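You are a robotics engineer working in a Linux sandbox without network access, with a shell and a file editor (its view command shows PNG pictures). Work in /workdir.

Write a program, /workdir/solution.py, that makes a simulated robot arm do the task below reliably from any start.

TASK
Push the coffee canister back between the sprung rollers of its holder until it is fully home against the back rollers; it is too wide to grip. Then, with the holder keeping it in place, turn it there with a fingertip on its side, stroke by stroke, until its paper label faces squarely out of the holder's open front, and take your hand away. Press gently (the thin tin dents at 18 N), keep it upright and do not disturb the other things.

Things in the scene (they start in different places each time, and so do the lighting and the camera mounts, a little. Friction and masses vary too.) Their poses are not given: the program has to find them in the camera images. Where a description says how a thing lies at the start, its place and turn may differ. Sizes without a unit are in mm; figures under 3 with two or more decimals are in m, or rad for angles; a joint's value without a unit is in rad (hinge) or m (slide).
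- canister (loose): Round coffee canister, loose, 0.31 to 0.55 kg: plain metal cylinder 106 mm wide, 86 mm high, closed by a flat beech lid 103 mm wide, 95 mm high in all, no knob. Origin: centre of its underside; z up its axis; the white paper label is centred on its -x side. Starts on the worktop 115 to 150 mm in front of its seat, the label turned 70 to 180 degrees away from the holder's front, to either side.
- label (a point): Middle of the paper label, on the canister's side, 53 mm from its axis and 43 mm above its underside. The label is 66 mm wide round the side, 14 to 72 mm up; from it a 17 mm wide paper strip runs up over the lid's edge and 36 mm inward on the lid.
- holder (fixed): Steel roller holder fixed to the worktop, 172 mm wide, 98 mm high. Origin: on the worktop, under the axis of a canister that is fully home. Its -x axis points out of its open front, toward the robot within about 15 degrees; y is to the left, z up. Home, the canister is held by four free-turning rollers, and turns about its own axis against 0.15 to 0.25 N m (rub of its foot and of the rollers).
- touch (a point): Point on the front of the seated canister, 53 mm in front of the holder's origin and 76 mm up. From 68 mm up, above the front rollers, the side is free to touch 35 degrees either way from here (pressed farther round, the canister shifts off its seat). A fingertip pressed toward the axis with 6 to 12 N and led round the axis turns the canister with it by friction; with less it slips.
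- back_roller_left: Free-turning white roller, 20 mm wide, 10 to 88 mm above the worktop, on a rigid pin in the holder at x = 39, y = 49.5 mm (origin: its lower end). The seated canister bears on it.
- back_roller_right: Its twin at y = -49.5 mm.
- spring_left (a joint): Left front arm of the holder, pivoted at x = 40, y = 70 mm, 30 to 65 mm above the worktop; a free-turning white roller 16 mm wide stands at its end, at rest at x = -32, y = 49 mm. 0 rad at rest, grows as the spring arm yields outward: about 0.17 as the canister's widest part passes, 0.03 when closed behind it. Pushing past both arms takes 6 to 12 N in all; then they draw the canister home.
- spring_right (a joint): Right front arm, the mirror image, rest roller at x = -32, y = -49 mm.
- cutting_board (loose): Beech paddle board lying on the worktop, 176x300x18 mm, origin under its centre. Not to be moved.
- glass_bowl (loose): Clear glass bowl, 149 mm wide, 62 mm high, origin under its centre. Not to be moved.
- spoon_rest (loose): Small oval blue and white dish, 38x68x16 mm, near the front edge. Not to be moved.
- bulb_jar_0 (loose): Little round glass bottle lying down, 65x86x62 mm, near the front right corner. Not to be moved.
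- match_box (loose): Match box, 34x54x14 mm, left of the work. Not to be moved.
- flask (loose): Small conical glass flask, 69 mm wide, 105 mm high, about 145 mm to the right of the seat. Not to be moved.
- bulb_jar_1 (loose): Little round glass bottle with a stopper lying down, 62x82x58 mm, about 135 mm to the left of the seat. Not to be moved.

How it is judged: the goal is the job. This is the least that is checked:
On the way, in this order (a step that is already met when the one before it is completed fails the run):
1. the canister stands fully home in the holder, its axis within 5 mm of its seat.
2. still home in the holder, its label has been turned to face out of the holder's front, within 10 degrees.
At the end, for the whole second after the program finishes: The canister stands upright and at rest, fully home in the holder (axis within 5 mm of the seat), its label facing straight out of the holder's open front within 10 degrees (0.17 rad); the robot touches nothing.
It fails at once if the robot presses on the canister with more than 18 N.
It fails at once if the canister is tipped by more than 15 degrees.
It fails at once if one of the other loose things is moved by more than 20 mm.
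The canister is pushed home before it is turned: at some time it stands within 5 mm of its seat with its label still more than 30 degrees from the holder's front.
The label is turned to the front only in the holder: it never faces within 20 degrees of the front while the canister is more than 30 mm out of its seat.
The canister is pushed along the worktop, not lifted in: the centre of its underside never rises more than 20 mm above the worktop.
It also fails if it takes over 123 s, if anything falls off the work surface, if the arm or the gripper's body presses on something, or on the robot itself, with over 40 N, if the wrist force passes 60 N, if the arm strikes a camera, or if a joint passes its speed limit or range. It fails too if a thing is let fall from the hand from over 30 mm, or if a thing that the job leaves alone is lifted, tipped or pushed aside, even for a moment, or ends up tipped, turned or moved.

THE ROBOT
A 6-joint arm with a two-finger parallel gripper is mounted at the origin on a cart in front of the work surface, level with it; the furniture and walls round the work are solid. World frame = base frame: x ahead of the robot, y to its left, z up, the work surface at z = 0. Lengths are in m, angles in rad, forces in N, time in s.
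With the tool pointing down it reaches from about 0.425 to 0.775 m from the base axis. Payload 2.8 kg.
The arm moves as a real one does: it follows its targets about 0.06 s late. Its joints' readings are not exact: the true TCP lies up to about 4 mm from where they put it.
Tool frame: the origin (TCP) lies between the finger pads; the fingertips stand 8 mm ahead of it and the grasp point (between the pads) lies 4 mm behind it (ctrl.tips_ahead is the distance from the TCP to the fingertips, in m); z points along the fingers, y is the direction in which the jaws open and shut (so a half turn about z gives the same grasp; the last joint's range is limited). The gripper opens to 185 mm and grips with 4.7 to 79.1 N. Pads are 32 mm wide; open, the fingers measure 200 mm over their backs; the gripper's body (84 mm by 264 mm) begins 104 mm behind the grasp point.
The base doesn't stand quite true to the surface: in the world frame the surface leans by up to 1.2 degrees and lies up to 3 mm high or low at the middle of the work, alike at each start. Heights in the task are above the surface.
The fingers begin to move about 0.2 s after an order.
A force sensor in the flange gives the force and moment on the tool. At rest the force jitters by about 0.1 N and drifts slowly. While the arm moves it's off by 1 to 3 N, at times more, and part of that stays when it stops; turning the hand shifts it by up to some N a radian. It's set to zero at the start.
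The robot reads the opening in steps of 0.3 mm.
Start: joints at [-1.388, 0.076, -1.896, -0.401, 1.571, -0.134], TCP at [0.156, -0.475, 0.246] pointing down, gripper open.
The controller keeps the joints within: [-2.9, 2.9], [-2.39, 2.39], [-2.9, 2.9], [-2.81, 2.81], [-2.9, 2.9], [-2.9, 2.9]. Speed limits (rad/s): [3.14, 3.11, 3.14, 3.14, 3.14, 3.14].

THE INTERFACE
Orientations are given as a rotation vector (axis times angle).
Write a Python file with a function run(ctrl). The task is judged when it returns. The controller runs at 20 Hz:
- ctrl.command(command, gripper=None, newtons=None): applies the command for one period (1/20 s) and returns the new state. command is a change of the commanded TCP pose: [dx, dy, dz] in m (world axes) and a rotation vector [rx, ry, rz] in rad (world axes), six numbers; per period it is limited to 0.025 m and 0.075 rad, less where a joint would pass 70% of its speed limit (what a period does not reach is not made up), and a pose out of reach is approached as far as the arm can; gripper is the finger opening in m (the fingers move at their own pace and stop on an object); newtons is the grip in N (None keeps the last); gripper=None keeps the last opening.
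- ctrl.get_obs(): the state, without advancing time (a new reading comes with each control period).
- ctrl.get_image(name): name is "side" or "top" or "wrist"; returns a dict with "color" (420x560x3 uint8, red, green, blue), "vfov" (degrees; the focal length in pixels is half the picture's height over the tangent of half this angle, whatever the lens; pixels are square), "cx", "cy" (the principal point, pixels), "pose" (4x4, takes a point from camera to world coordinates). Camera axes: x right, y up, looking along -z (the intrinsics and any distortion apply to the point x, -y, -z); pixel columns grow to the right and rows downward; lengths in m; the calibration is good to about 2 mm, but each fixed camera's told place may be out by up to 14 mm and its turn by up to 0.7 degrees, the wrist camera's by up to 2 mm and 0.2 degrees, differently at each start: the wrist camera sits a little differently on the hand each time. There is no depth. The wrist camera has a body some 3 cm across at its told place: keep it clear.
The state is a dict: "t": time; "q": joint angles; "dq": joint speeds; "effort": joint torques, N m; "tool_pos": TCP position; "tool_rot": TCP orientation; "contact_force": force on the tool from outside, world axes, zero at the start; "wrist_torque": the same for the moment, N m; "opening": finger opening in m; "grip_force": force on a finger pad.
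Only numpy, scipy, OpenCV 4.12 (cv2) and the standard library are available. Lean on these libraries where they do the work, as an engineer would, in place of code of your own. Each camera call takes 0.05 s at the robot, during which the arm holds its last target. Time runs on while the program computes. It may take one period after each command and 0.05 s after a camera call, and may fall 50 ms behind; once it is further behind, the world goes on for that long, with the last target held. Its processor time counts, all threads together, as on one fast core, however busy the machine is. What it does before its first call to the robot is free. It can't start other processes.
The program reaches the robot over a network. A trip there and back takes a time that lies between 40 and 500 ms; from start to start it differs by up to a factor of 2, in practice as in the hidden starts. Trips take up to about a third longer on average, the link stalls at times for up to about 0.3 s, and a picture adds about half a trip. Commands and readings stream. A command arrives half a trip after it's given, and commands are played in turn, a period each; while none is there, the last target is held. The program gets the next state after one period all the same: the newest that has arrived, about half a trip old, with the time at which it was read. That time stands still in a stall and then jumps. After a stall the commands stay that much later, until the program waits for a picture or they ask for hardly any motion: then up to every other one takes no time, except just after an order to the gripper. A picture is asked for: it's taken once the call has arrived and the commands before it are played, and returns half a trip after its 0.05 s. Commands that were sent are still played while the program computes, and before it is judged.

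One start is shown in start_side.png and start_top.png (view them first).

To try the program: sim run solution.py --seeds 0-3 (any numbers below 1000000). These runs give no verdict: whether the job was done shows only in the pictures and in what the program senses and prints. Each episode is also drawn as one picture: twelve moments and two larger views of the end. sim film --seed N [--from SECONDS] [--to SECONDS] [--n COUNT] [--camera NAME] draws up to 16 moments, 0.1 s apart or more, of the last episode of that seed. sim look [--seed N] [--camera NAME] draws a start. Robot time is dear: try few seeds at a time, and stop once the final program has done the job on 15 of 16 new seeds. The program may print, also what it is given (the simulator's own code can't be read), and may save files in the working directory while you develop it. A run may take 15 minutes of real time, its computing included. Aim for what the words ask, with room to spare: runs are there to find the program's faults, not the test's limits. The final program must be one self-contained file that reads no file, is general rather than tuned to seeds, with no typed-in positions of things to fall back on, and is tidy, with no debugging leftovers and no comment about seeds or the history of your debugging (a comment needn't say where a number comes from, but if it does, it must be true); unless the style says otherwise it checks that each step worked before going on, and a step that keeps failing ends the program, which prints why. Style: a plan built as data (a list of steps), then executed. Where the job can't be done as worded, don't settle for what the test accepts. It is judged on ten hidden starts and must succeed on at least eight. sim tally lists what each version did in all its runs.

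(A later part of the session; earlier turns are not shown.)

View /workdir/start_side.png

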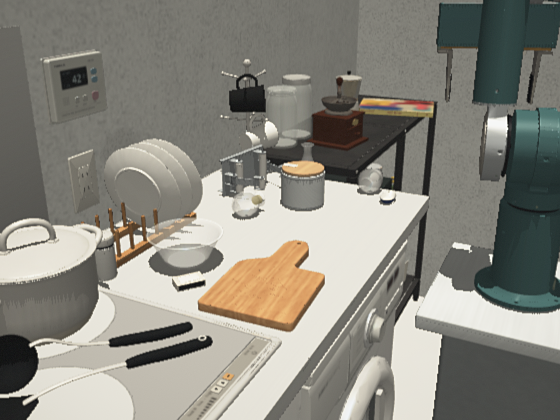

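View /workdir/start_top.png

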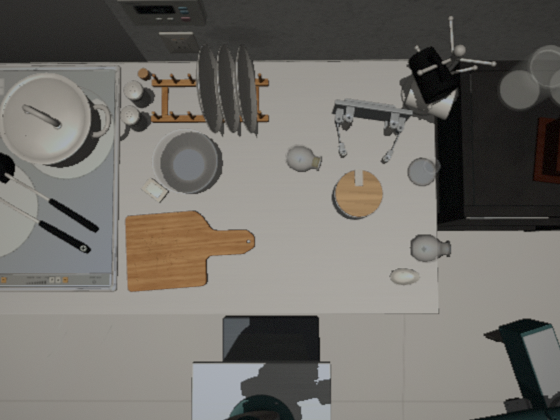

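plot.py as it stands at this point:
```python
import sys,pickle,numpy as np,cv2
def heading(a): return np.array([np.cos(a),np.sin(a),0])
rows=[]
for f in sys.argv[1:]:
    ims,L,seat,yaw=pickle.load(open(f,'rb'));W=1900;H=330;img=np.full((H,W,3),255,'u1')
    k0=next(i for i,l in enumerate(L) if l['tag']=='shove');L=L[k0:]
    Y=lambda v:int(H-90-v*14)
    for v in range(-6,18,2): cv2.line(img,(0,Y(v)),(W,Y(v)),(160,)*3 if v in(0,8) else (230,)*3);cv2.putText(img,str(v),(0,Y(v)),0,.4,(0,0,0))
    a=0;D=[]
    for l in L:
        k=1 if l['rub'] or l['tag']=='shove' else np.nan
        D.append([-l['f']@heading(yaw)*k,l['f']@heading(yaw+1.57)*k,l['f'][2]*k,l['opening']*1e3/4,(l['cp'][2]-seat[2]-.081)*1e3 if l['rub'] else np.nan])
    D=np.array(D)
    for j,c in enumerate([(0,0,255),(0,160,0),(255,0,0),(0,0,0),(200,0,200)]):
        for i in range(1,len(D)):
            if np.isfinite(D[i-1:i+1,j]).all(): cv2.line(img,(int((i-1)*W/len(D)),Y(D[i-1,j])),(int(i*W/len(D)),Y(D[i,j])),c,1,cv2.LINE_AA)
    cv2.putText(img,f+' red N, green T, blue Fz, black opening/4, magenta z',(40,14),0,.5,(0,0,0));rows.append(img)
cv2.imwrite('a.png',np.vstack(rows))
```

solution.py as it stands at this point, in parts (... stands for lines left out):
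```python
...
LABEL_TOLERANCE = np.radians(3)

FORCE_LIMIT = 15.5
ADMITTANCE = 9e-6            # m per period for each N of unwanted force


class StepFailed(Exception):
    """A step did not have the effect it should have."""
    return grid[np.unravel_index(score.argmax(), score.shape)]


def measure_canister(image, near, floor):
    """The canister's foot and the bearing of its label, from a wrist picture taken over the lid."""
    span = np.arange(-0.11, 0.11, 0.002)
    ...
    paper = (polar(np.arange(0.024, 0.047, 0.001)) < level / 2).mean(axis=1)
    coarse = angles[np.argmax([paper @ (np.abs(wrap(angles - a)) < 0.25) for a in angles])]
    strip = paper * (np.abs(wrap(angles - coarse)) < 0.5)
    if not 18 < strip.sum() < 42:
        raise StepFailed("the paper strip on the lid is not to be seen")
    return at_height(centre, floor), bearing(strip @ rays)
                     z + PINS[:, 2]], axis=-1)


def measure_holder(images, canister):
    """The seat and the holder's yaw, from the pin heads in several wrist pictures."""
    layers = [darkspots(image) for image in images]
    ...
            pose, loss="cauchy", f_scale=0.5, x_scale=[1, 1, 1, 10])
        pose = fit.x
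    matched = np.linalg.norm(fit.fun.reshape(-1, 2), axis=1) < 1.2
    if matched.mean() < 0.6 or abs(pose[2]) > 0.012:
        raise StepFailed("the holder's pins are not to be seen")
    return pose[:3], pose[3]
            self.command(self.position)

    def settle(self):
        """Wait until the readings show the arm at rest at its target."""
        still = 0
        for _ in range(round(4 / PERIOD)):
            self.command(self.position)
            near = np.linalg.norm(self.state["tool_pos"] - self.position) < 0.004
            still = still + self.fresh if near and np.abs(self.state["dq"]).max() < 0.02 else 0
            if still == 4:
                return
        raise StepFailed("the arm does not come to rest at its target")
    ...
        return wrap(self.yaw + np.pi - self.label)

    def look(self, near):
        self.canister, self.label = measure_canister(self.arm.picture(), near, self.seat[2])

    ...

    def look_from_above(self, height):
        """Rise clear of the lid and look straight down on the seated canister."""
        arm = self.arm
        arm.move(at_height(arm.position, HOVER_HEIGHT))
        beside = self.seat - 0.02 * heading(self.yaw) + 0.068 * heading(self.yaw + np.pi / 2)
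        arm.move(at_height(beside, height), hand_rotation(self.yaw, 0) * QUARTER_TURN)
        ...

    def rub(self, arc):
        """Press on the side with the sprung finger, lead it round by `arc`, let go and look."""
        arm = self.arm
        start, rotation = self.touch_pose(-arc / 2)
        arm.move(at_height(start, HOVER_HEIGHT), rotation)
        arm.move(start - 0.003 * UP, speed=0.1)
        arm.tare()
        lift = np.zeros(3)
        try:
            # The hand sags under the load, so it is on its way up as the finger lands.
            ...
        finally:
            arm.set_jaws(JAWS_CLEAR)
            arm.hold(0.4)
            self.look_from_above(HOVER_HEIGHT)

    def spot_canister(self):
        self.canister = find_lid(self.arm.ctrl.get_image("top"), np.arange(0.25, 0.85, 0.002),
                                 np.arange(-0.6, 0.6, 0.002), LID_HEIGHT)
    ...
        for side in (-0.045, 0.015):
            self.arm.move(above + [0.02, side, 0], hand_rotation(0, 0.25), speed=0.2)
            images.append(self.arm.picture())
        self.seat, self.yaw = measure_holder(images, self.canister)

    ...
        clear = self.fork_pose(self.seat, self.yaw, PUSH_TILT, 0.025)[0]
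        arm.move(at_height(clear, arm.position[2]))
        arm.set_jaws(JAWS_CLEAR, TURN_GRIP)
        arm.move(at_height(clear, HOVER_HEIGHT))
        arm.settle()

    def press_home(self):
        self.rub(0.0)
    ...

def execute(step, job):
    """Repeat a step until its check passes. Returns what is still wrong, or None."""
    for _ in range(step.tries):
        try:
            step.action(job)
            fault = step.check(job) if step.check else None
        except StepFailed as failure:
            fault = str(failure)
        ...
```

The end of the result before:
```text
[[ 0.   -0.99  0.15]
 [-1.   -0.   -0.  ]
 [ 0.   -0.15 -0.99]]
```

```bash
cd /workdir; cat solution.py tail.py > dev.py; sim run dev.py --seeds 0-2 | tee out.txt; python3 plot.py $(grep -o 'data/r_.*pkl' out.txt)
```

View /workdir/a.png

```text
seed 0: ran (82.23 s, 0.1 s of it while the program computed)
  peaks (forces smoothed over 0.04 s; joint_speed as a share of its limit): {'wrist_N': 11.57, 'joint_speed': 0.51}
  printed:
      0.0 spot_canister  
      4.2 survey_holder  seat [ 0.5317 -0.157  -0.0022] yaw -13.4 
      5.8 survey_canister off [-121.3   16.7] lab 130.7 
     11.7 line_up        off [-79.4  -1.5] lab 133.6 Fmax 2.4 Fz -1.7..2.2 q3 -2.74 
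     19.6 push_in        off [-0.1  0.4] lab 132.2 Fmax 7.4 Fz -2.7..2.6 q3 -2.68 
     21.5 ready_finger   off [-0.1  0.4] lab 132.2 
     30.1 press_home     off [-0.2  1. ] lab 132.4 Fmax 11.7 Fz -1.2..4.8 arc 0 N 8.8..9.4 open 26..27 
     44.1 stroke         off [-0.3  1. ] lab 92.7 Fmax 12.4 Fz -2.4..5.3 arc 44 N 5.9..10.4 open 26..34 the arm does not come to rest at its target
     58.2 stroke         off [-0.2  1. ] lab 47.4 Fmax 11.7 Fz -1.5..4.6 arc 46 N 9.0..10.7 open 26..35 the arm does not come to rest at its target
     72.4 stroke         off [-0.2  1. ] lab 1.4 Fmax 11.7 Fz -0.8..4.8 arc 47 N 9.4..10.7 open 26..35 the arm does not come to rest at its target
     78.8 stroke         off [-0.3  1. ] lab 0.7 Fmax 11.3 Fz -0.9..5.1 arc 1 N 9.2..9.7 open 26..26 
     80.5 withdraw       off [-0.1  0.9] lab 0.9 
    Done: 0.9 mm from the seat, label 0.9 degrees from the front.
    data/r_531745.pkl
seed 1: ran (66.91 s, 0.11 s of it while the program computed)
  peaks (forces smoothed over 0.04 s; joint_speed as a share of its limit): {'wrist_N': 10.67, 'joint_speed': 0.44}
  printed:
      0.0 spot_canister  
      4.2 survey_holder  seat [ 0.5603 -0.0799 -0.0021] yaw 13.5 
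      6.0 survey_canister off [-138.8   -2.8] lab -160.6 
     12.6 line_up        off [-79.3   0.1] lab -160.6 Fmax 2.5 Fz -0.5..2.2 q3 -2.67 
     20.5 push_in        off [ 0.4 -0.3] lab -160.3 Fmax 11.6 Fz -2.1..7.2 q3 -2.58 
     22.4 ready_finger   off [ 0.4 -0.3] lab -160.3 
     30.7 press_home     off [ 1.7 -1.7] lab -160.1 Fmax 12.3 Fz -0.4..6.0 arc 0 N 8.4..9.0 open 28..28 
     41.8 stroke         off [ 1.8 -1.7] lab -107.1 Fmax 10.9 Fz -1.9..2.5 arc -53 N 8.6..10.4 open 26..32 
     52.7 stroke         off [ 1.7 -1.7] lab -53.6 Fmax 11.1 Fz -2.3..2.7 arc -54 N 8.7..11.1 open 28..34 
     63.6 stroke         off [ 1.7 -1.7] lab -0.9 Fmax 11.2 Fz -2.1..2.3 arc -54 N 7.1..10.8 open 26..32 
     65.1 withdraw       off [ 1.8 -1.8] lab -1.0 
    Done: 2.5 mm from the seat, label -1.0 degrees from the front.
    data/r_560254.pkl
seed 2: ran (100.44 s, 0.28 s of it while the program computed)
  peaks (forces smoothed over 0.04 s; joint_speed as a share of its limit): {'wrist_N': 12.42, 'joint_speed': 0.42}
  printed:
      0.0 spot_canister  
      4.5 survey_holder  seat [ 0.5572 -0.1448 -0.0043] yaw 10.5 
      6.5 survey_canister off [-127.5   -3.3] lab 159.6 
     13.0 line_up        off [-79.9  -1.7] lab 162.7 Fmax 1.9 Fz -0.5..1.5 q3 -2.57 
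     21.3 push_in        off [0.1 0.9] lab 161.6 Fmax 9.7 Fz -2.8..6.3 q3 -2.52 
     23.4 ready_finger   off [0.1 0.9] lab 161.6 
     32.2 press_home     off [-0.1  1.7] lab 162.0 Fmax 11.0 Fz -0.4..4.4 arc 0 N 9.2..9.7 open 28..28 
     43.8 stroke         off [-0.   1.7] lab 112.0 Fmax 11.3 Fz -4.5..3.3 arc 54 N 8.6..10.5 open 29..34 
     55.6 stroke         off [-0.   1.7] lab 56.0 Fmax 11.6 Fz -5.0..3.4 arc 56 N 8.2..10.3 open 32..37 
     67.4 stroke         off [-0.   1.7] lab 4.3 Fmax 13.4 Fz -4.6..4.3 arc 56 N 7.0..11.8 open 29..35 
     78.4 stroke         off [0.  1.7] lab 4.2 Fmax 12.3 Fz -0.5..7.3 arc 4 N 8.9..9.6 open 27..27 the arm does not come to rest at its target
     89.4 stroke         off [-0.   1.7] lab 4.1 Fmax 11.7 Fz -0.8..4.6 arc 4 N 9.2..10.4 open 27..27 the arm does not come to rest at its target
     96.8 stroke         off [0.  1.7] lab 1.8 Fmax 11.7 Fz -0.8..6.2 arc 4 N 8.9..10.0 open 27..29 
     98.5 withdraw       off [0.  1.6] lab 1.8 
    Done: 1.6 mm from the seat, label 1.8 degrees from the front.
    data/r_557244.pkl
seed 0 drawn, picture: /workdir/pics/film_12_0.png
seed 1 drawn, picture: /workdir/pics/film_12_1.png
seed 2 drawn, picture: /workdir/pics/film_12_2.png
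3 run
```

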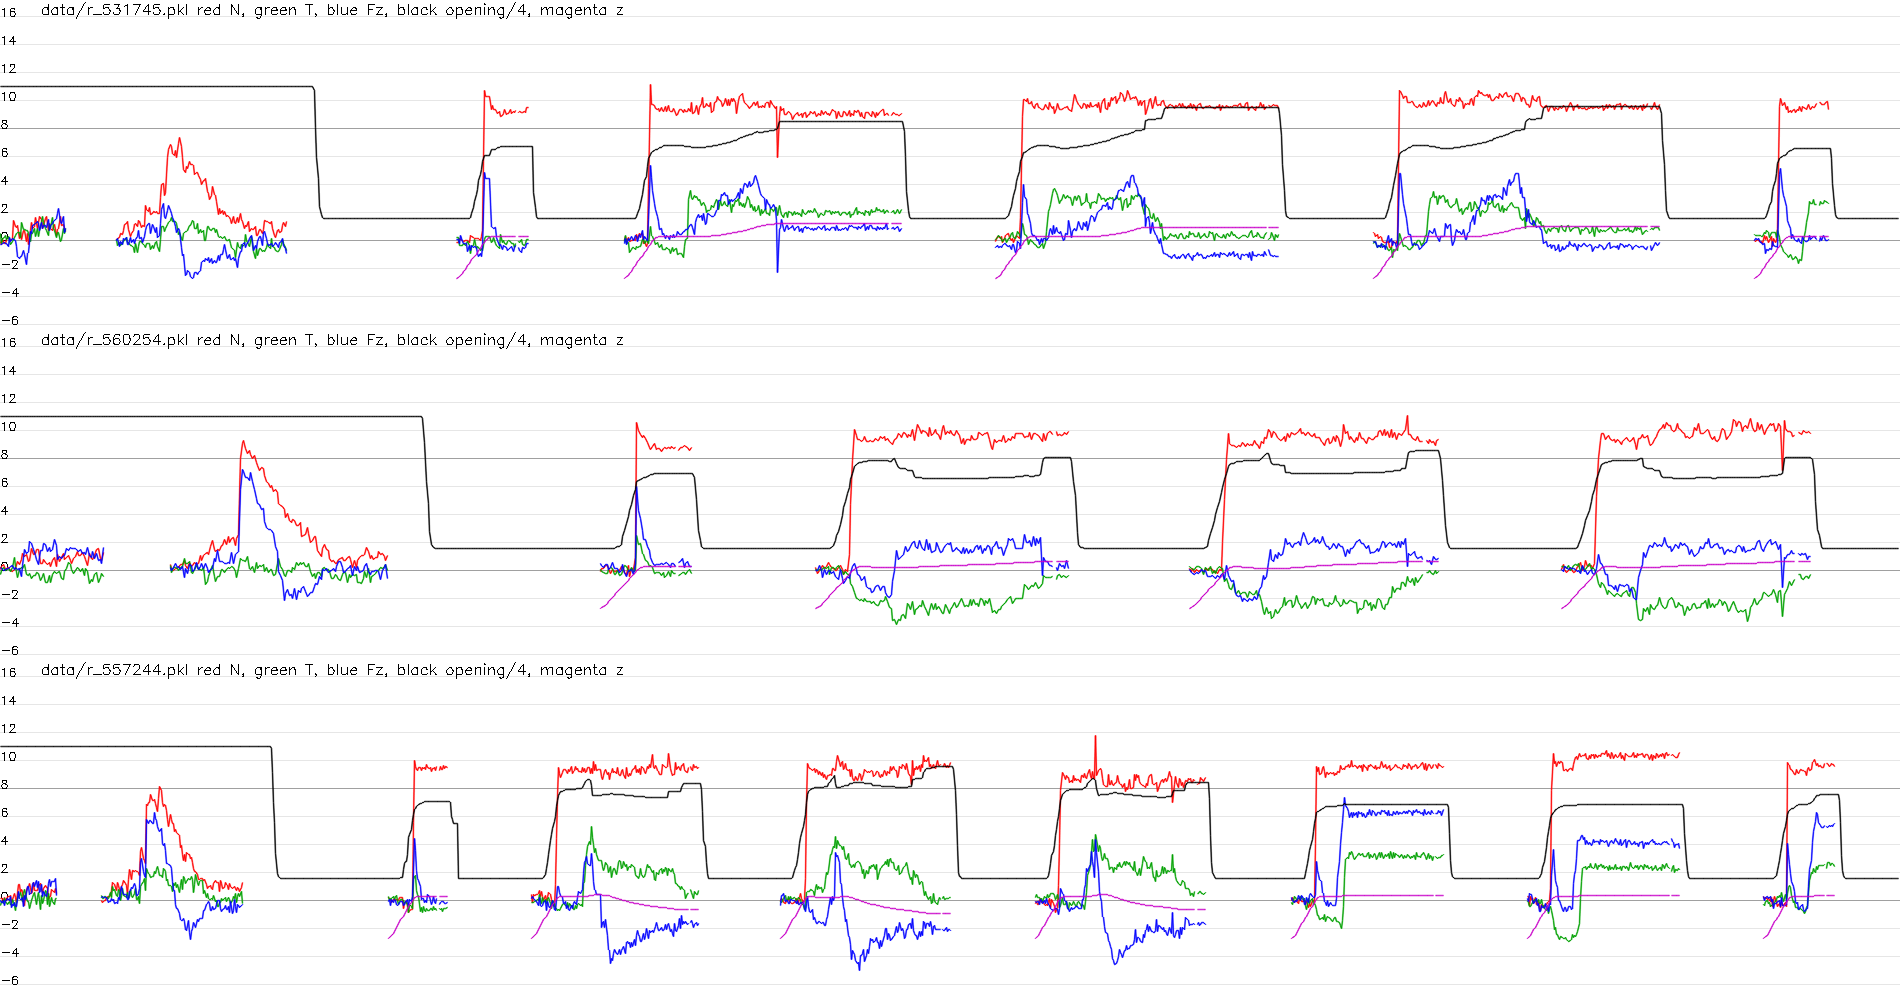

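```bash
cd /workdir; python3 - <<'E'
s=open('solution.py').read()
def rep(a,b):
    global s
    assert s.count(a)==1,a; s=s.replace(a,b)
rep('''        """Wait until the readings show the arm at rest at its target."""
        still = 0
''','''        """Wait for the readings to show the arm at rest. Joint friction may hold it some mm off its target."""
        self.hold(0.25)
        still = 0
''')
rep("self.position) < 0.004","self.position) < 0.012")
rep("if still == 4:","if still == 3:")
rep('''        arm.move(at_height(start, HOVER_HEIGHT), rotation)
        arm.move(start - 0.003 * UP, speed=0.1)
        arm.tare()
''','''        # A run-up along the stroke takes up the joints' friction and play before the finger lands.
        run_up = 0.014 * np.sign(arc) * heading(self.yaw + np.pi / 2)
        arm.move(at_height(start + run_up, HOVER_HEIGHT), rotation)
        arm.move(start + run_up - 0.003 * UP, speed=0.1)
        arm.move(start - 0.003 * UP, speed=0.02)
        arm.tare()
''')
rep('''        arm = self.arm
        clear = self.fork''','''        """Turn the jaws toward the canister, and find where the turned camera sees the seat."""
        arm, offset = self.arm, self.canister - self.seat
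        clear = self.fork''')
rep('''        arm.move(at_height(clear, HOVER_HEIGHT))
        arm.settle()
''','''        self.look_from_above(HOVER_HEIGHT)
        self.seat = self.canister - offset
''')
rep('''    for _ in range(step.tries):
        try:''','''    for _ in range(step.tries):
        if job.arm.state["t"] > LAST_START:
            return "there is no time left"
        try:''')
rep("N of unwanted force\n","N of unwanted force\nLAST_START = 108.0           # s; an action begun later might not end in time\n")
open('solution.py','w').write(s)
E
cat solution.py tail.py > dev.py; sim run dev.py --seeds 2,20,25,46 | tee out.txt; python3 plot.py $(grep -o 'data/r_.*pkl' out.txt)
```

View /workdir/a.png

```text
seed 2: ran (73.16 s, 0.09 s of it while the program computed)
  peaks (forces smoothed over 0.04 s; joint_speed as a share of its limit): {'wrist_N': 10.7, 'joint_speed': 0.46}
  printed:
      0.0 spot_canister  
      4.4 survey_holder  seat [ 0.5572 -0.1449 -0.0042] yaw 10.6 
      6.3 survey_canister off [-127.5   -3.2] lab 159.7 
     12.7 line_up        off [-79.9  -1.7] lab 162.7 Fmax 2.5 Fz -0.2..2.0 q3 -2.57 
     20.9 push_in        off [0.1 0.9] lab 161.6 Fmax 9.6 Fz -2.4..5.9 q3 -2.52 
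     25.8 ready_finger   off [0.1 0.9] lab 162.3 
     33.0 press_home     off [0.1 0.9] lab 162.4 Fmax 11.0 Fz -1.1..3.5 arc 0 N 9.6..10.0 open 28..28 
     45.2 stroke         off [0.2 0.9] lab 108.7 Fmax 10.8 Fz -5.1..1.3 arc 54 N 7.4..9.9 open 28..33 
     57.4 stroke         off [0.2 0.9] lab 54.2 Fmax 10.9 Fz -4.7..0.5 arc 54 N 7.6..10.2 open 28..34 
     69.6 stroke         off [0.2 0.9] lab -0.0 Fmax 9.9 Fz -4.7..1.5 arc 54 N 7.5..9.3 open 29..34 
     71.2 withdraw       off [0.3 0.7] lab -0.0 
    Done: 0.8 mm from the seat, label -0.0 degrees from the front.
    data/r_556856.pkl
seed 20: ran (57.25 s, 0.29 s of it while the program computed)
  peaks (forces smoothed over 0.04 s; joint_speed as a share of its limit): {'wrist_N': 10.56, 'joint_speed': 0.5}
  printed:
      0.0 spot_canister  
      4.5 survey_holder  seat [ 0.5583 -0.1547 -0.0016] yaw 1.2 
      6.0 survey_canister off [-135.4  -18.3] lab 76.9 
     12.5 line_up        off [-78.   -1.4] lab 79.3 Fmax 2.7 Fz -0.0..2.2 q3 -2.60 
     20.4 push_in        off [ 0.5 -0.9] lab 80.7 Fmax 9.6 Fz -2.7..6.6 q3 -2.55 
     25.2 ready_finger   off [ 0.5 -0.9] lab 81.4 
     32.3 press_home     off [ 0.5 -0.9] lab 81.6 Fmax 11.1 Fz -0.2..5.4 arc 0 N 9.2..9.6 open 27..27 
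     43.1 stroke         off [ 0.5 -0.9] lab 41.7 Fmax 10.7 Fz -5.2..1.2 arc 41 N 6.3..9.8 open 28..30 
     54.0 stroke         off [ 0.5 -0.9] lab 0.2 Fmax 12.1 Fz -4.9..2.4 arc 42 N 6.4..10.5 open 28..31 
     55.5 withdraw       off [ 0.6 -1. ] lab 0.1 
    Done: 1.1 mm from the seat, label 0.1 degrees from the front.
    data/r_557172.pkl
seed 25: ran (62.77 s, 0.23 s of it while the program computed)
  peaks (forces smoothed over 0.04 s; joint_speed as a share of its limit): {'wrist_N': 10.78, 'joint_speed': 0.54}
  printed:
      0.0 spot_canister  
      4.7 survey_holder  seat [ 0.6091 -0.2459 -0.0019] yaw -3.2 
      6.3 survey_canister off [-149.9  -12.5] lab 119.0 
     13.7 line_up        off [-79.   -0.2] lab 119.3 Fmax 2.5 Fz -0.3..2.2 q3 -2.38 
     21.8 push_in        off [ 0.3 -0.5] lab 120.4 Fmax 9.8 Fz -2.4..5.7 q3 -2.27 
     26.5 ready_finger   off [ 0.3 -0.5] lab 121.0 
     33.6 press_home     off [ 0.3 -0.5] lab 121.0 Fmax 11.5 Fz -0.4..4.5 arc 0 N 9.2..9.3 open 23..23 
     46.5 stroke         off [ 0.2 -0.6] lab 61.0 Fmax 10.9 Fz -4.8..0.6 arc 60 N 8.0..10.5 open 24..31 
     59.2 stroke         off [ 0.3 -0.6] lab 0.1 Fmax 10.6 Fz -5.7..0.3 arc 61 N 7.7..9.7 open 24..31 
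     60.9 withdraw       off [ 0.4 -0.8] lab 0.1 
    Done: 0.9 mm from the seat, label 0.1 degrees from the front.
    data/r_610209.pkl
seed 46: ran (59.63 s, 0.23 s of it while the program computed)
  peaks (forces smoothed over 0.04 s; joint_speed as a share of its limit): {'wrist_N': 10.42, 'joint_speed': 0.52}
  printed:
      0.0 spot_canister  
      4.3 survey_holder  seat [ 0.6558 -0.2363 -0.0014] yaw 4.3 
      5.9 survey_canister off [-116.8  -16.2] lab 121.0 
     11.8 line_up        off [-76.8  -0.9] lab 123.9 Fmax 2.1 Fz -0.3..1.7 q3 -2.06 
     19.7 push_in        off [ 0.4 -0.1] lab 124.8 Fmax 9.2 Fz -2.0..5.8 q3 -2.08 
     24.3 ready_finger   off [ 0.4 -0.1] lab 125.5 
     31.3 press_home     off [ 0.4 -0.1] lab 125.3 Fmax 10.8 Fz -0.5..3.5 arc 0 N 8.9..9.3 open 26..26 
     43.9 stroke         off [ 0.4 -0.1] lab 60.9 Fmax 10.5 Fz -5.3..0.4 arc 63 N 5.5..9.6 open 27..35 
     56.5 stroke         off [ 0.4 -0.1] lab -2.7 Fmax 11.1 Fz -5.1..0.6 arc 61 N 8.2..10.7 open 27..37 
     57.9 withdraw       off [ 0.5 -0.4] lab -2.6 
    Done: 0.6 mm from the seat, label -2.6 degrees from the front.
    data/r_653862.pkl
seed 2 drawn, picture: /workdir/pics/film_16_2.png
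seed 20 drawn, picture: /workdir/pics/film_16_20.png
seed 25 drawn, picture: /workdir/pics/film_16_25.png
seed 46 drawn, picture: /workdir/pics/film_16_46.png
4 run
```

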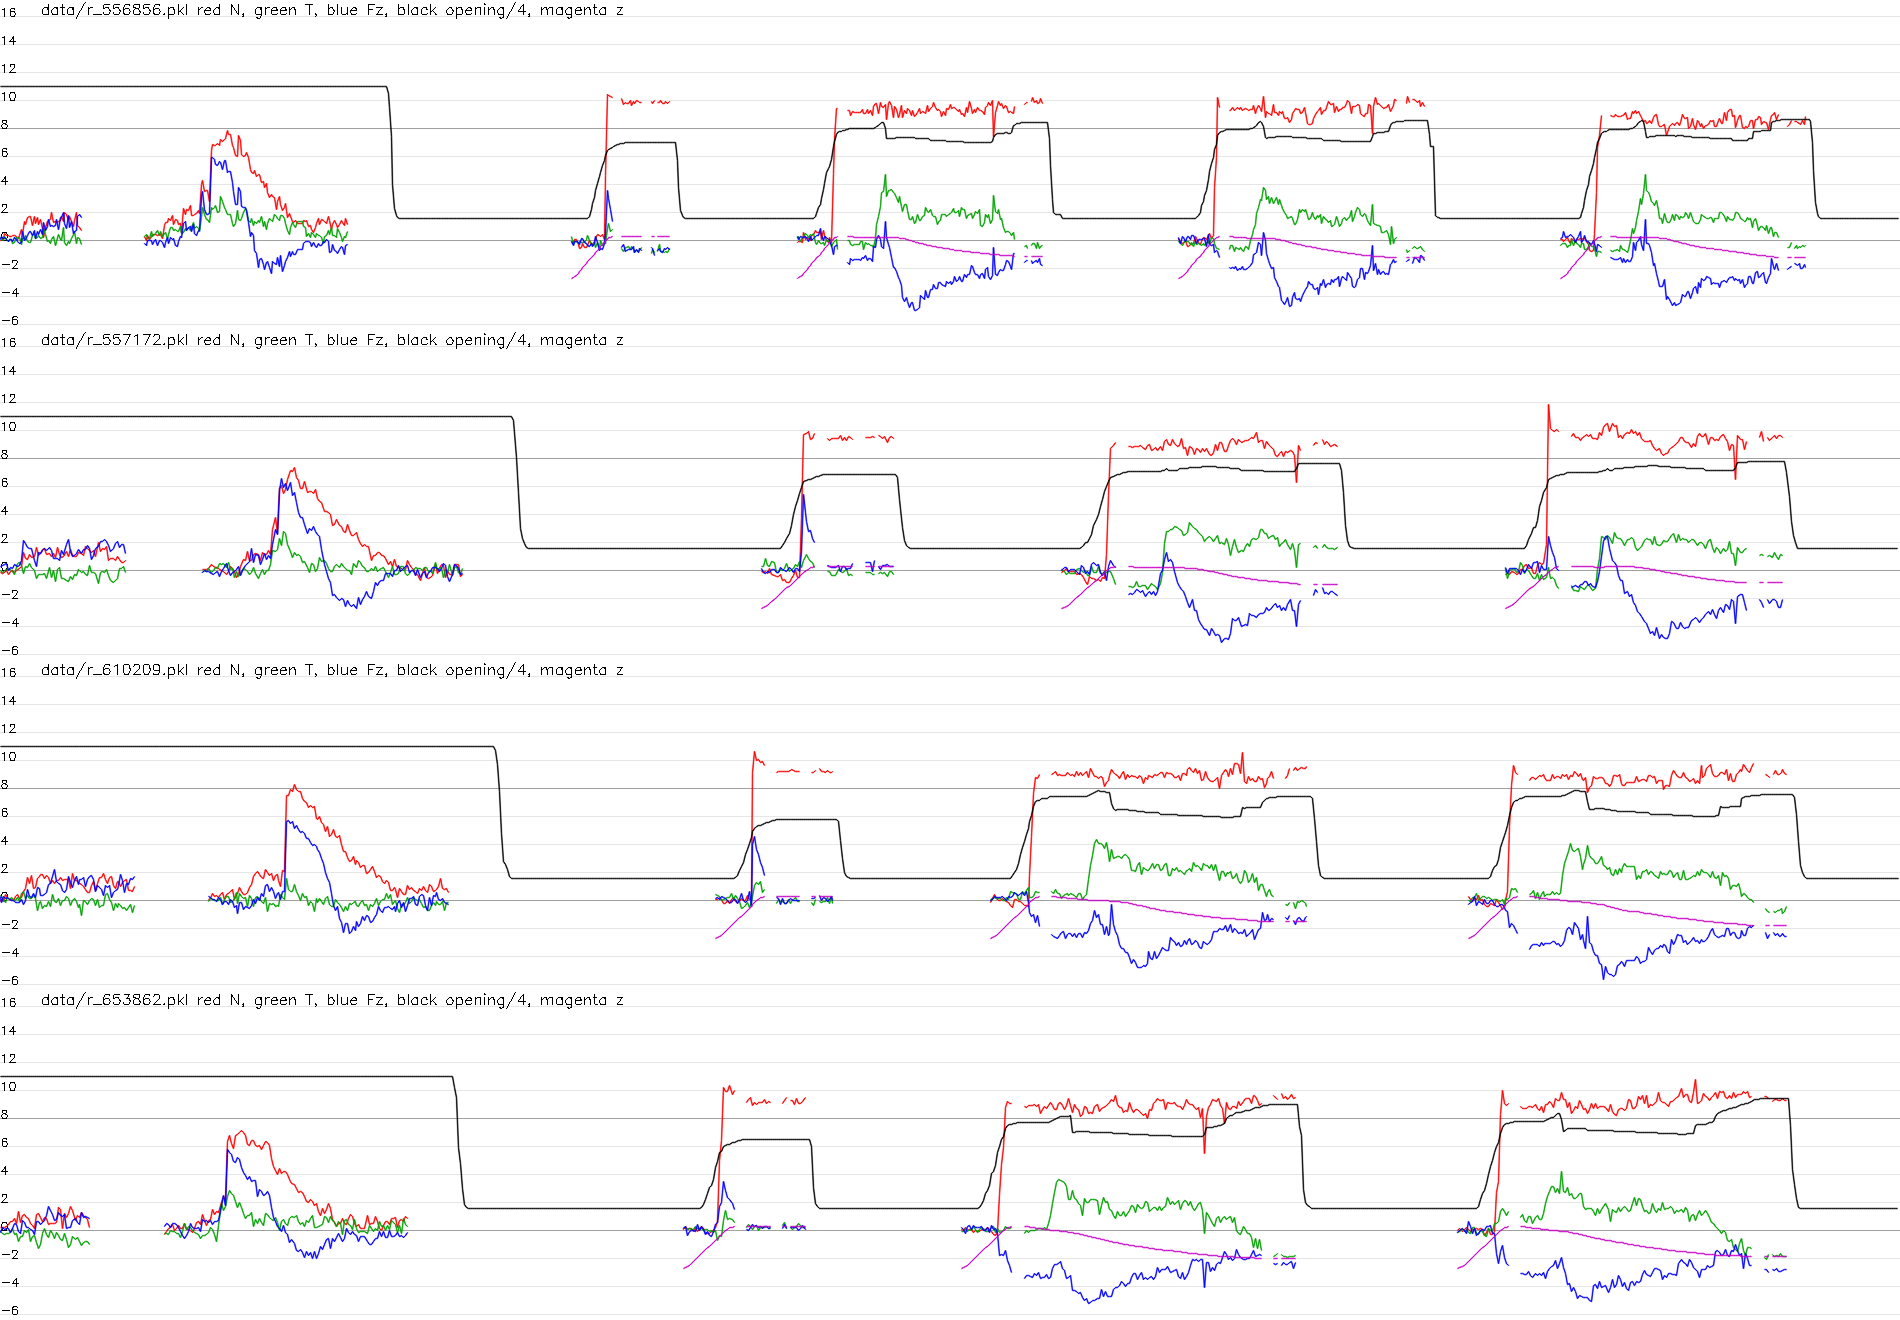

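View /workdir/pics/film_16_46.png

```bash
cd /workdir; cat solution.py; cat > t7.py <<'E'
import pickle,sys,re
import solution as S, numpy as np, cv2
src=open('solution.py').read().replace("    if matched.mean() < 0.6","    print('match',matched.mean(),'best',score.max().round(2),'rival',score[(np.hypot(x-x[best],y-y[best])>.012)].max().round(2))\n    if matched.mean() < 0.6").replace("    if not 18 <","    print('strip',strip.sum().round(1),'r',circle[2].round(4),'level',level.round(2),crossing.sum())\n    if not 18 <")
g={};exec(src,g)
for f in sys.argv[1:]:
    ims,L,seat,yaw=pickle.load(open(f,'rb'));print(f)
    g['measure_holder'](ims[:2],seat-.13*S.heading(yaw))
    for k in (2,4,-1): g['measure_canister'](ims[k],seat-(.12 if k==2 else 0)*S.heading(yaw),seat[2])
E
python3 t7.py $(grep -o 'data/r_.*pkl' out.txt) data/r_531745.pkl data/r_560254.pkl
```

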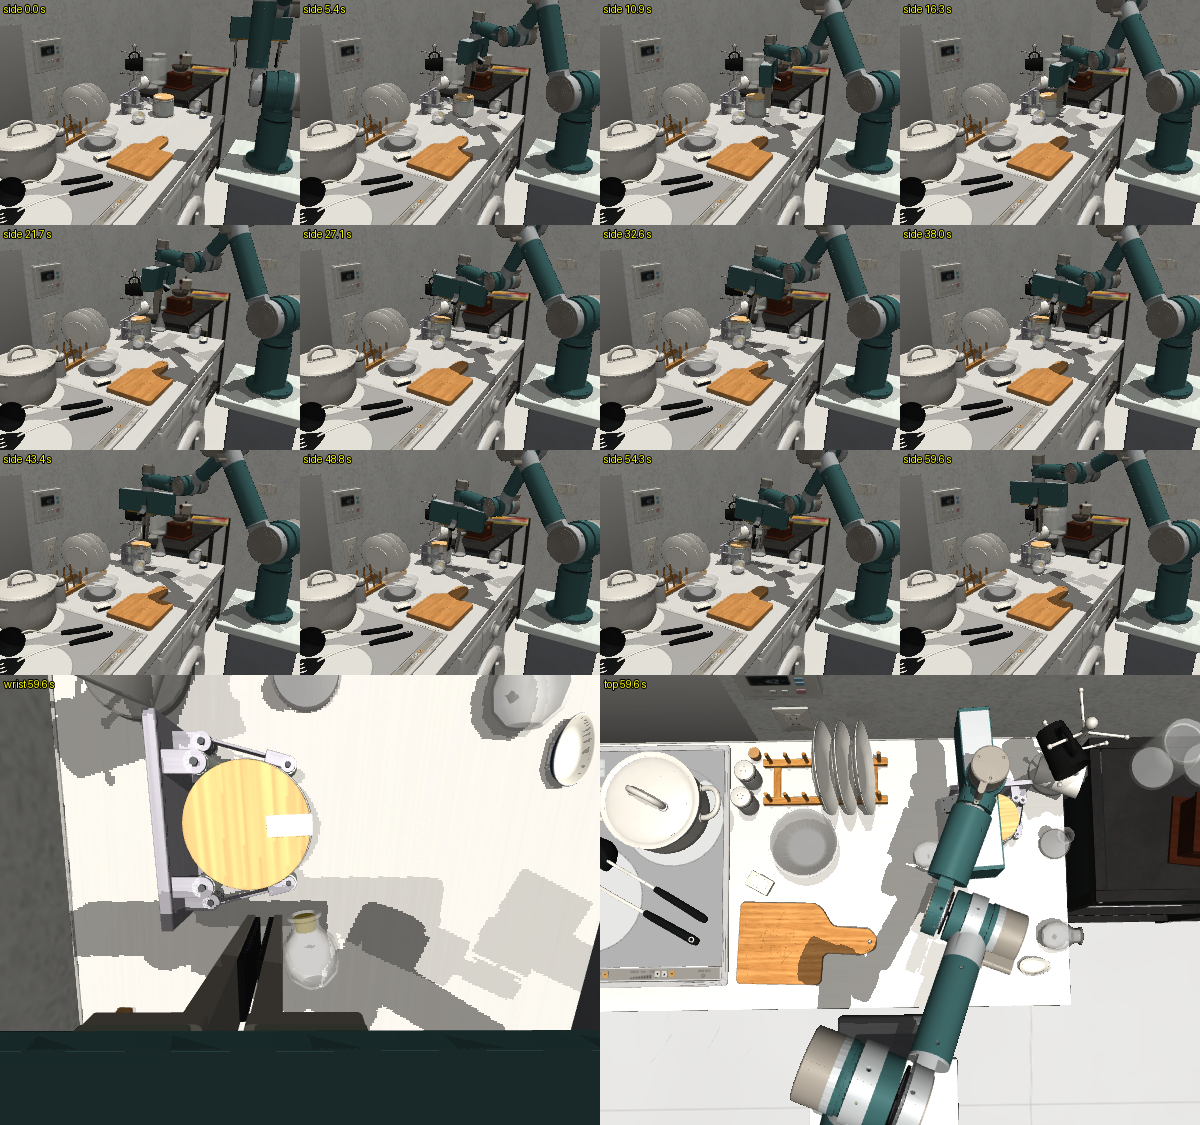

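```text
"""Push the coffee canister home into its roller holder, then turn its label to the front.

The canister is pushed with the two fingers held as a fork. To turn it, the hand stands with its jaws
pointing at the canister and opens them at the weakest grip, so that the back of one fingertip bears
on the side. The jaw yields at about 9.5 N and so keeps the pressure even, where the stiff arm alone
would not. The wrist camera checks each push and each stroke.
"""
from collections import namedtuple

import cv2
import numpy as np
from scipy.optimize import least_squares
from scipy.spatial.transform import Rotation

PERIOD = 0.05
UP = np.array([0.0, 0.0, 1.0])
QUARTER_TURN = Rotation.from_euler("z", np.pi / 2)

CAN_RADIUS = 0.053
LID_RADIUS = 0.0515
LID_HEIGHT = 0.095
# Dark heads of the holder's pins, in its own frame: back rollers, front rollers, arm pivots.
PINS = np.array([[x, side * y, z] for x, y, z in
                 [(0.039, 0.0495, 0.091), (-0.032, 0.049, 0.062), (0.040, 0.070, 0.062)]
                 for side in (1, -1)])
FINGER_HALF_WIDTH = 0.016
TIP_THICKNESS = 0.005

HOVER_HEIGHT = 0.14
GATE = 0.078                 # the canister is lined up this far in front of its seat
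PUSH_OPENING = 0.044
PUSH_GRIP = 40.0
PUSH_HEIGHT = 0.044          # level with the front rollers, so that the push does not tip it
PUSH_TILT = 0.08
HOME_TOLERANCE = 0.003

TOUCH_HEIGHT = 0.076
TURN_TILT = 0.15
TURN_GRIP = 4.7              # a finger that is loaded alone bears twice this
JAWS_CLEAR, JAWS_TOUCH, JAWS_PRESS = 0.006, 0.026, 0.050
STROKE_ARC = np.radians(66)
STROKE_SPEED = 0.011
LABEL_TOLERANCE = np.radians(3)

FORCE_LIMIT = 15.5
ADMITTANCE = 9e-6            # m per period for each N of unwanted force
LAST_START = 108.0           # s; an action begun later might not end in time


class StepFailed(Exception):
    """A step did not have the effect it should have."""


def heading(angle):
    return np.array([np.cos(angle), np.sin(angle), 0.0])


def bearing(vector):
    return np.arctan2(vector[1], vector[0])


def wrap(angle):
    return (angle + np.pi) % (2 * np.pi) - np.pi


def at_height(point, z):
    return np.array([point[0], point[1], z])


def hand_rotation(yaw, tilt):
    """Fingers down, wrist camera toward `yaw`, fingertips swung forward by `tilt`."""
    return Rotation.from_euler("ZYX", [yaw, -tilt, np.pi])


# ---------------------------------------------------------------- vision

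def project(image, points):
    """Pixel (column, row) of world points."""
    focal = image["color"].shape[0] / 2 / np.tan(np.radians(image["vfov"]) / 2)
    x, y, z = np.moveaxis((points - image["pose"][:3, 3]) @ image["pose"][:3, :3], -1, 0)
    return np.stack([image["cx"] - focal * x / z, image["cy"] + focal * y / z], axis=-1)


def sample(image, layer, points):
    """Values of a per-pixel layer at a 2-D array of world points; zero outside the picture."""
    return cv2.remap(layer, project(image, points).astype(np.float32), None, cv2.INTER_LINEAR)


def woodiness(image):
    """Excess of red over blue: high on beech, lit or shaded, and near zero on paper and steel."""
    colour = image["color"].astype(np.float32)
    return (colour[..., 0] - colour[..., 2]) / (colour[..., 0] + 5)


def find_lid(image, xs, ys, z):
    """The grid point most like the middle of a lid-sized wooden disc with no wood round it."""
    grid = np.stack(np.meshgrid(xs, ys, [z], indexing="ij"), axis=-1)[:, :, 0]
    wood = (sample(image, woodiness(image), grid) > 0.2).astype(np.float32)
    cell = xs[1] - xs[0]
    offsets = np.arange(-round(0.07 / cell), round(0.07 / cell) + 1) * cell
    radius = np.hypot(*np.meshgrid(offsets, offsets))
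    disc, ring = radius < LID_RADIUS, (radius > LID_RADIUS + 0.003) & (radius < 0.068)
    score = cv2.filter2D(wood, -1, disc / disc.sum() - ring / ring.sum(), borderType=cv2.BORDER_CONSTANT)
    if score.max() < 0.6:
        raise StepFailed("the canister's lid is not to be seen")
    return grid[np.unravel_index(score.argmax(), score.shape)]


def measure_canister(image, near, floor):
    """The canister's foot and the bearing of its label, from a wrist picture taken over the lid."""
    span = np.arange(-0.11, 0.11, 0.002)
    centre = find_lid(image, near[0] + span, near[1] + span, floor + LID_HEIGHT)
    wood = woodiness(image)
    angles = np.radians(np.arange(360))
    rays = np.array([heading(a) for a in angles])

    def polar(radii):
        return sample(image, wood, centre + rays[:, None] * radii[:, None])

    radii = np.arange(0.044, 0.059, 0.0002)
    level = np.median(polar(np.arange(0.030, 0.046, 0.001)))
    inside = polar(radii) > level / 2
    crossing = inside[:, 0] & ~inside[:, -1]
    if crossing.sum() < 180:
        raise StepFailed("too little of the lid's edge is to be seen")
    edge = (centre + rays * radii[inside.argmin(axis=1), None])[crossing, :2]
    circle = least_squares(lambda c: np.linalg.norm(edge - c[:2], axis=1) - c[2],
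                           [*centre[:2], LID_RADIUS], loss="cauchy", f_scale=0.0005).x
    if abs(circle[2] - LID_RADIUS) > 0.003:
        raise StepFailed("the disc seen is not the size of the lid")
    centre = at_height(circle, centre[2])

    paper = (polar(np.arange(0.024, 0.047, 0.001)) < level / 2).mean(axis=1)
    coarse = angles[np.argmax([paper @ (np.abs(wrap(angles - a)) < 0.25) for a in angles])]
    strip = paper * (np.abs(wrap(angles - coarse)) < 0.5)
    if not 18 < strip.sum() < 42:
        raise StepFailed("the paper strip on the lid is not to be seen")
    return at_height(centre, floor), bearing(strip @ rays)


def darkspots(image):
    """Response to small dark spots, the same in light and in shade."""
    grey = np.log(cv2.cvtColor(image["color"], cv2.COLOR_RGB2GRAY).astype(np.float32) + 5)
    grey = cv2.GaussianBlur(grey, (0, 0), 0.8)
    ring = cv2.circle(np.zeros((9, 9), np.uint8), (4, 4), 4, 1)
    return cv2.GaussianBlur(np.maximum(cv2.erode(grey, ring) - grey, 0), (0, 0), 1.0)


def pin_points(x, y, z, yaw):
    """World places of the pin heads for one holder pose, or for arrays of poses."""
    x, y, z, yaw = (np.asarray(v)[..., None] for v in np.broadcast_arrays(x, y, z, yaw))
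    c, s = np.cos(yaw), np.sin(yaw)
    return np.stack([x + c * PINS[:, 0] - s * PINS[:, 1], y + s * PINS[:, 0] + c * PINS[:, 1],
                     z + PINS[:, 2]], axis=-1)


def measure_holder(images, canister):
    """The seat and the holder's yaw, from the pin heads in several wrist pictures."""
    layers = [darkspots(image) for image in images]
    x, y, yaw = (g.reshape(len(g), -1) for g in np.meshgrid(
        canister[0] + np.arange(0.085, 0.175, 0.002), canister[1] + np.arange(-0.085, 0.085, 0.002),
        np.radians(np.arange(-22, 22.1, 1.5)), indexing="ij"))
    points = pin_points(x, y, 0.0, yaw)
    score = sum(np.minimum(sample(image, layer, points[:, :, k]), 0.15)
                for image, layer in zip(images, layers) for k in range(len(PINS)))
    best = np.unravel_index(score.argmax(), score.shape)
    pose = np.array([x[best], y[best], 0.0, yaw[best]])

    def spots_near(image, layer, reach):
        for pixel in project(image, pin_points(*pose)):
            patch = cv2.getRectSubPix(layer, (2 * reach + 1,) * 2, tuple(pixel))
            weight = cv2.moments(np.maximum(patch - 0.6 * patch.max(), 0) + 1e-9)
            yield pixel - reach + np.array([weight["m10"], weight["m01"]]) / weight["m00"]

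    for reach in (5, 4, 4):
        spots = np.array([list(spots_near(image, layer, reach)) for image, layer in zip(images, layers)])
        fit = least_squares(
            lambda p: (np.array([project(image, pin_points(*p)) for image in images]) - spots).ravel(),
            pose, loss="cauchy", f_scale=0.5, x_scale=[1, 1, 1, 10])
        pose = fit.x
    matched = np.linalg.norm(fit.fun.reshape(-1, 2), axis=1) < 1.2
    if matched.mean() < 0.6 or abs(pose[2]) > 0.012:
        raise StepFailed("the holder's pins are not to be seen")
    return pose[:3], pose[3]


# ---------------------------------------------------------------- motion

class Arm:
    """Keeps the commanded TCP pose, the newest state and the force sensor's zero."""

    def __init__(self, ctrl):
        self.ctrl = ctrl
        self.state = ctrl.get_obs()
        self.fresh = True
        self.position = np.array(self.state["tool_pos"])
        self.rotation = Rotation.from_rotvec(self.state["tool_rot"])
        self.zero = np.zeros(3)

    @property
    def force(self):
        return self.state["contact_force"] - self.zero

    def command(self, position, rotation=None, **jaws):
        rotation = self.rotation if rotation is None else rotation
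        change = np.r_[position - self.position, (rotation * self.rotation.inv()).as_rotvec()]
        state = self.ctrl.command(change, **jaws)
        self.fresh = state["t"] > self.state["t"]
        self.state, self.position, self.rotation = state, np.array(position), rotation

    def move(self, position, rotation=None, speed=0.15):
        """A smooth straight move through free space, at the mean speed given."""
        start, first = self.position, self.rotation
        turn = np.zeros(3) if rotation is None else (rotation * first.inv()).as_rotvec()
        seconds = max(np.linalg.norm(position - start) / speed, np.linalg.norm(turn) / 0.55, 0.3)
        for share in eased(seconds, seconds / 2):
            self.command(start + share * (position - start), Rotation.from_rotvec(share * turn) * first)

    def hold(self, seconds):
        for _ in range(round(seconds / PERIOD)):
            self.command(self.position)

    def settle(self):
        """Wait for the readings to show the arm at rest. Joint friction may hold it some mm off its target."""
        self.hold(0.25)
        still = 0
        for _ in range(round(4 / PERIOD)):
            self.command(self.position)
            near = np.linalg.norm(self.state["tool_pos"] - self.position) < 0.012
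            still = still + self.fresh if near and np.abs(self.state["dq"]).max() < 0.02 else 0
            if still == 3:
                return
        raise StepFailed("the arm does not come to rest at its target")

    def tare(self):
        self.settle()
        readings = []
        for _ in range(4):
            self.command(self.position)
            readings.append(self.state["contact_force"])
        self.zero = np.mean(readings, axis=0)

    def picture(self):
        self.settle()
        return self.ctrl.get_image("wrist")

    def set_jaws(self, opening, newtons=None):
        self.command(self.position, gripper=opening, newtons=newtons)

    def give(self, axis):
        """A small shift along `axis` that eases the force felt along it, beyond the sensor's error."""
        force = self.force @ axis
        return self.fresh * ADMITTANCE * (force - np.clip(force, -1, 1)) * axis


def eased(seconds, ramp):
    """Shares of a path, one per period, with the speed rising and falling over `ramp` seconds."""
    times = np.arange(PERIOD / 2, seconds, PERIOD)
    speeds = np.minimum(np.minimum(times, seconds - times), ramp)
    return np.cumsum(speeds) / speeds.sum()


# ---------------------------------------------------------------- the job

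class Job:
    """What is known of the scene, and the actions and checks that the plan is made of."""

    def __init__(self, ctrl):
        self.arm = Arm(ctrl)
        self.canister = self.label = self.seat = self.yaw = None
        self.surveys = 0

    def offset(self):
        """The canister's place in the holder's frame."""
        return Rotation.from_euler("z", -self.yaw).apply(self.canister - self.seat)

    def label_error(self):
        """The turn that would bring the label to the front."""
        return wrap(self.yaw + np.pi - self.label)

    def look(self, near):
        self.canister, self.label = measure_canister(self.arm.picture(), near, self.seat[2])

    def fork_pose(self, canister, yaw, tilt, gap):
        """The TCP pose with both fingertips `gap` short of pushing a canister that stands at `canister`."""
        rotation = hand_rotation(yaw, tilt)
        behind = np.sqrt(CAN_RADIUS ** 2 - (PUSH_OPENING / 2) ** 2) + gap
        edge = canister - behind * heading(yaw) + PUSH_HEIGHT * UP
        return edge - rotation.apply([FINGER_HALF_WIDTH, 0, self.arm.ctrl.tips_ahead]), rotation

    def touch_pose(self, turn):
        """The TCP pose at which the fingertip has led the canister by `turn` from mid-stroke.

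        The canister first rolls along the fingertip's flat edge, then follows its corner round the axis.
        """
        rotation = hand_rotation(self.yaw, TURN_TILT) * QUARTER_TURN
        rolled = np.clip(turn * CAN_RADIUS, -FINGER_HALF_WIDTH, FINGER_HALF_WIDTH)
        edge = (self.seat - CAN_RADIUS * heading(self.yaw + turn - rolled / CAN_RADIUS)
                + rolled * heading(self.yaw - np.pi / 2) + TOUCH_HEIGHT * UP)
        return edge - rotation.apply([0, -JAWS_TOUCH / 2 - TIP_THICKNESS, self.arm.ctrl.tips_ahead]), rotation

    def look_from_above(self, height):
        """Rise clear of the lid and look straight down on the seated canister."""
        arm = self.arm
        arm.move(at_height(arm.position, HOVER_HEIGHT))
        beside = self.seat - 0.02 * heading(self.yaw) + 0.068 * heading(self.yaw + np.pi / 2)
        arm.move(at_height(beside, height), hand_rotation(self.yaw, 0) * QUARTER_TURN)
        self.look(self.seat)

    def shove(self, target, speed):
        """Push in a straight line, giving way sideways and upward while the load is high."""
        arm, start = self.arm, self.arm.position
        ahead = heading(bearing(target - start))
        left, drift = np.cross(UP, ahead), np.zeros(3)
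        arm.tare()
        for share in eased(np.linalg.norm(target - start) / speed + 0.5, 0.5):
            if np.linalg.norm(arm.force) > FORCE_LIMIT:
                arm.move(arm.position - 0.012 * ahead, speed=0.04)
                self.look(self.canister)
                raise StepFailed("the canister takes too much force to push")
            if arm.force @ ahead < -3:
                drift += arm.give(left) + arm.give(UP)
            arm.command(start + share * (target - start) + drift)

    def rub(self, arc):
        """Press on the side with the sprung finger, lead it round by `arc`, let go and look."""
        arm = self.arm
        start, rotation = self.touch_pose(-arc / 2)
        # A run-up along the stroke takes up the joints' friction and play before the finger lands.
        run_up = 0.014 * np.sign(arc) * heading(self.yaw + np.pi / 2)
        arm.move(at_height(start + run_up, HOVER_HEIGHT), rotation)
        arm.move(start + run_up - 0.003 * UP, speed=0.1)
        arm.move(start - 0.003 * UP, speed=0.02)
        arm.tare()
        lift = np.zeros(3)
        try:
            # The hand sags under the load, so it is on its way up as the finger lands.
            for share in eased(1.3, 0.2):
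                arm.command(start - (1 - share) * 0.003 * UP, gripper=JAWS_CLEAR + share * (JAWS_PRESS - JAWS_CLEAR))
            arm.settle()
            if not JAWS_CLEAR + 0.003 < arm.state["opening"] < JAWS_PRESS - 0.003:
                raise StepFailed("the fingertip did not meet the canister's side")
            for share in eased(abs(arc) * CAN_RADIUS / STROKE_SPEED + 0.5, 0.5):
                if np.linalg.norm(arm.force) > FORCE_LIMIT:
                    break
                lift = np.clip(lift + arm.give(UP), -0.003, 0.003)
                arm.command(self.touch_pose(arc * (share - 0.5))[0] + lift)
            arm.settle()
        finally:
            arm.set_jaws(JAWS_CLEAR)
            arm.hold(0.4)
            self.look_from_above(HOVER_HEIGHT)

    def spot_canister(self):
        self.canister = find_lid(self.arm.ctrl.get_image("top"), np.arange(0.25, 0.85, 0.002),
                                 np.arange(-0.6, 0.6, 0.002), LID_HEIGHT)

    def survey_holder(self):
        """Two views from over the canister; each new try looks from a little higher up."""
        self.arm.set_jaws(PUSH_OPENING, PUSH_GRIP)
        above = at_height(self.canister, 0.17 + 0.015 * self.surveys)
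        self.surveys += 1
        images = []
        for side in (-0.045, 0.015):
            self.arm.move(above + [0.02, side, 0], hand_rotation(0, 0.25), speed=0.2)
            images.append(self.arm.picture())
        self.seat, self.yaw = measure_holder(images, self.canister)

    def survey_canister(self):
        position, rotation = self.fork_pose(self.canister, self.yaw, 0, 0.008)
        self.arm.move(at_height(position, HOVER_HEIGHT), rotation)
        self.look(self.canister)

    def line_up(self):
        """Push the canister onto the holder's centre line, just short of the front rollers."""
        arm = self.arm
        gate = self.seat + max(-GATE, self.offset()[0] + 0.006) * heading(self.yaw)
        yaw = self.yaw + np.clip(wrap(bearing(gate - self.canister) - self.yaw) / 2, -0.25, 0.25)
        position, rotation = self.fork_pose(self.canister, yaw, 0, 0.008)
        arm.move(at_height(position, arm.position[2]), rotation)
        arm.move(position, speed=0.08)
        arm.move(self.fork_pose(self.canister, yaw, 0, 0.002)[0])
        self.shove(self.fork_pose(gate, yaw, 0, 0)[0], speed=0.025)
        arm.move(self.fork_pose(gate, yaw, 0, 0.008)[0])
        self.look(gate)

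    def push_in(self):
        """Push past the sprung rollers, stopping short of the rigid ones."""
        self.arm.move(*self.fork_pose(self.canister, self.yaw, PUSH_TILT, 0.007))
        self.shove(self.fork_pose(self.seat, self.yaw, PUSH_TILT, 0.006)[0], speed=0.014)
        self.look(self.seat)

    def ready_finger(self):
        """Turn the jaws toward the canister, and find where the turned camera sees the seat."""
        arm, offset = self.arm, self.canister - self.seat
        clear = self.fork_pose(self.seat, self.yaw, PUSH_TILT, 0.025)[0]
        arm.move(at_height(clear, arm.position[2]))
        arm.set_jaws(JAWS_CLEAR, TURN_GRIP)
        self.look_from_above(HOVER_HEIGHT)
        self.seat = self.canister - offset

    def press_home(self):
        self.rub(0.0)

    def stroke(self):
        """One of the equal strokes that would bring the label to the front."""
        error = self.label_error()
        self.rub(error / (abs(error) // STROKE_ARC + 1))

    def withdraw(self):
        self.look_from_above(HOVER_HEIGHT + 0.04)

    # Each check returns what is wrong, or None.

    def not_lined_up(self):
        if abs(self.offset()[1]) > 0.005:
            return f"the canister is {1000 * abs(self.offset()[1]):.0f} mm off the holder's centre line"

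    def not_home(self):
        if np.linalg.norm(self.offset()) > HOME_TOLERANCE:
            return f"the canister is {1000 * np.linalg.norm(self.offset()):.0f} mm from its seat"

    def not_in(self):
        if np.linalg.norm(self.offset()) > 0.008:
            return "the sprung rollers have not closed behind the canister"

    def not_ready(self):
        if abs(self.arm.state["opening"] - JAWS_CLEAR) > 0.002:
            return "the fingers have not closed"

    def not_done(self):
        if abs(self.label_error()) > LABEL_TOLERANCE:
            return f"the label is {np.degrees(abs(self.label_error())):.0f} degrees from the front"
        return self.not_home()


Step = namedtuple("Step", "name action check tries")

PLAN = [
    Step("find the canister", Job.spot_canister, None, 2),
    Step("locate the holder", Job.survey_holder, None, 3),
    Step("locate the canister", Job.survey_canister, None, 2),
    Step("line the canister up", Job.line_up, Job.not_lined_up, 2),
    Step("push it past the sprung rollers", Job.push_in, Job.not_in, 3),
    Step("ready the finger", Job.ready_finger, Job.not_ready, 2),
    Step("press it fully home", Job.press_home, Job.not_home, 2),
    Step("turn the label to the front", Job.stroke, Job.not_done, 7),
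    Step("take the hand away", Job.withdraw, Job.not_done, 1),
]


def execute(step, job):
    """Repeat a step until its check passes. Returns what is still wrong, or None."""
    for _ in range(step.tries):
        if job.arm.state["t"] > LAST_START:
            return "there is no time left"
        try:
            step.action(job)
            fault = step.check(job) if step.check else None
        except StepFailed as failure:
            fault = str(failure)
        if fault is None:
            return None
    return fault


def run(ctrl):
    job = Job(ctrl)
    for step in PLAN:
        fault = execute(step, job)
        if fault:
            print(f"Stopped: could not {step.name}: {fault}.")
            return
    print(f"Done: {1000 * np.linalg.norm(job.offset()):.1f} mm from the seat, "
          f"label {np.degrees(job.label_error()):.1f} degrees from the front.")
data/r_556856.pkl
match 0.8333333333333334 best 0.94 rival 0.4
strip 29.6 r 0.0512 level 0.48 338
strip 30.0 r 0.052 level 0.48 337
strip 29.5 r 0.0517 level 0.48 338
data/r_557172.pkl
match 1.0 best 0.76 rival 0.3
strip 29.4 r 0.0507 level 0.45 337
strip 29.7 r 0.0513 level 0.45 337
strip 29.8 r 0.0514 level 0.46 337
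data/r_610209.pkl
match 0.9166666666666666 best 0.9 rival 0.3
strip 28.7 r 0.0508 level 0.48 338
strip 29.2 r 0.0513 level 0.47 338
strip 28.7 r 0.0516 level 0.48 338
data/r_653862.pkl
match 0.9166666666666666 best 0.63 rival 0.3
strip 29.2 r 0.0507 level 0.44 337
strip 29.9 r 0.0514 level 0.43 337
strip 29.8 r 0.0516 level 0.4 338
data/r_531745.pkl
match 1.0 best 0.79 rival 0.42
strip 29.5 r 0.051 level 0.44 337
strip 29.9 r 0.0515 level 0.44 337
strip 29.7 r 0.0513 level 0.42 338
data/r_560254.pkl
match 0.9166666666666666 best 0.58 rival 0.29
strip 29.0 r 0.051 level 0.49 338
strip 29.9 r 0.0518 level 0.51 337
strip 29.3 r 0.0518 level 0.5 338
```

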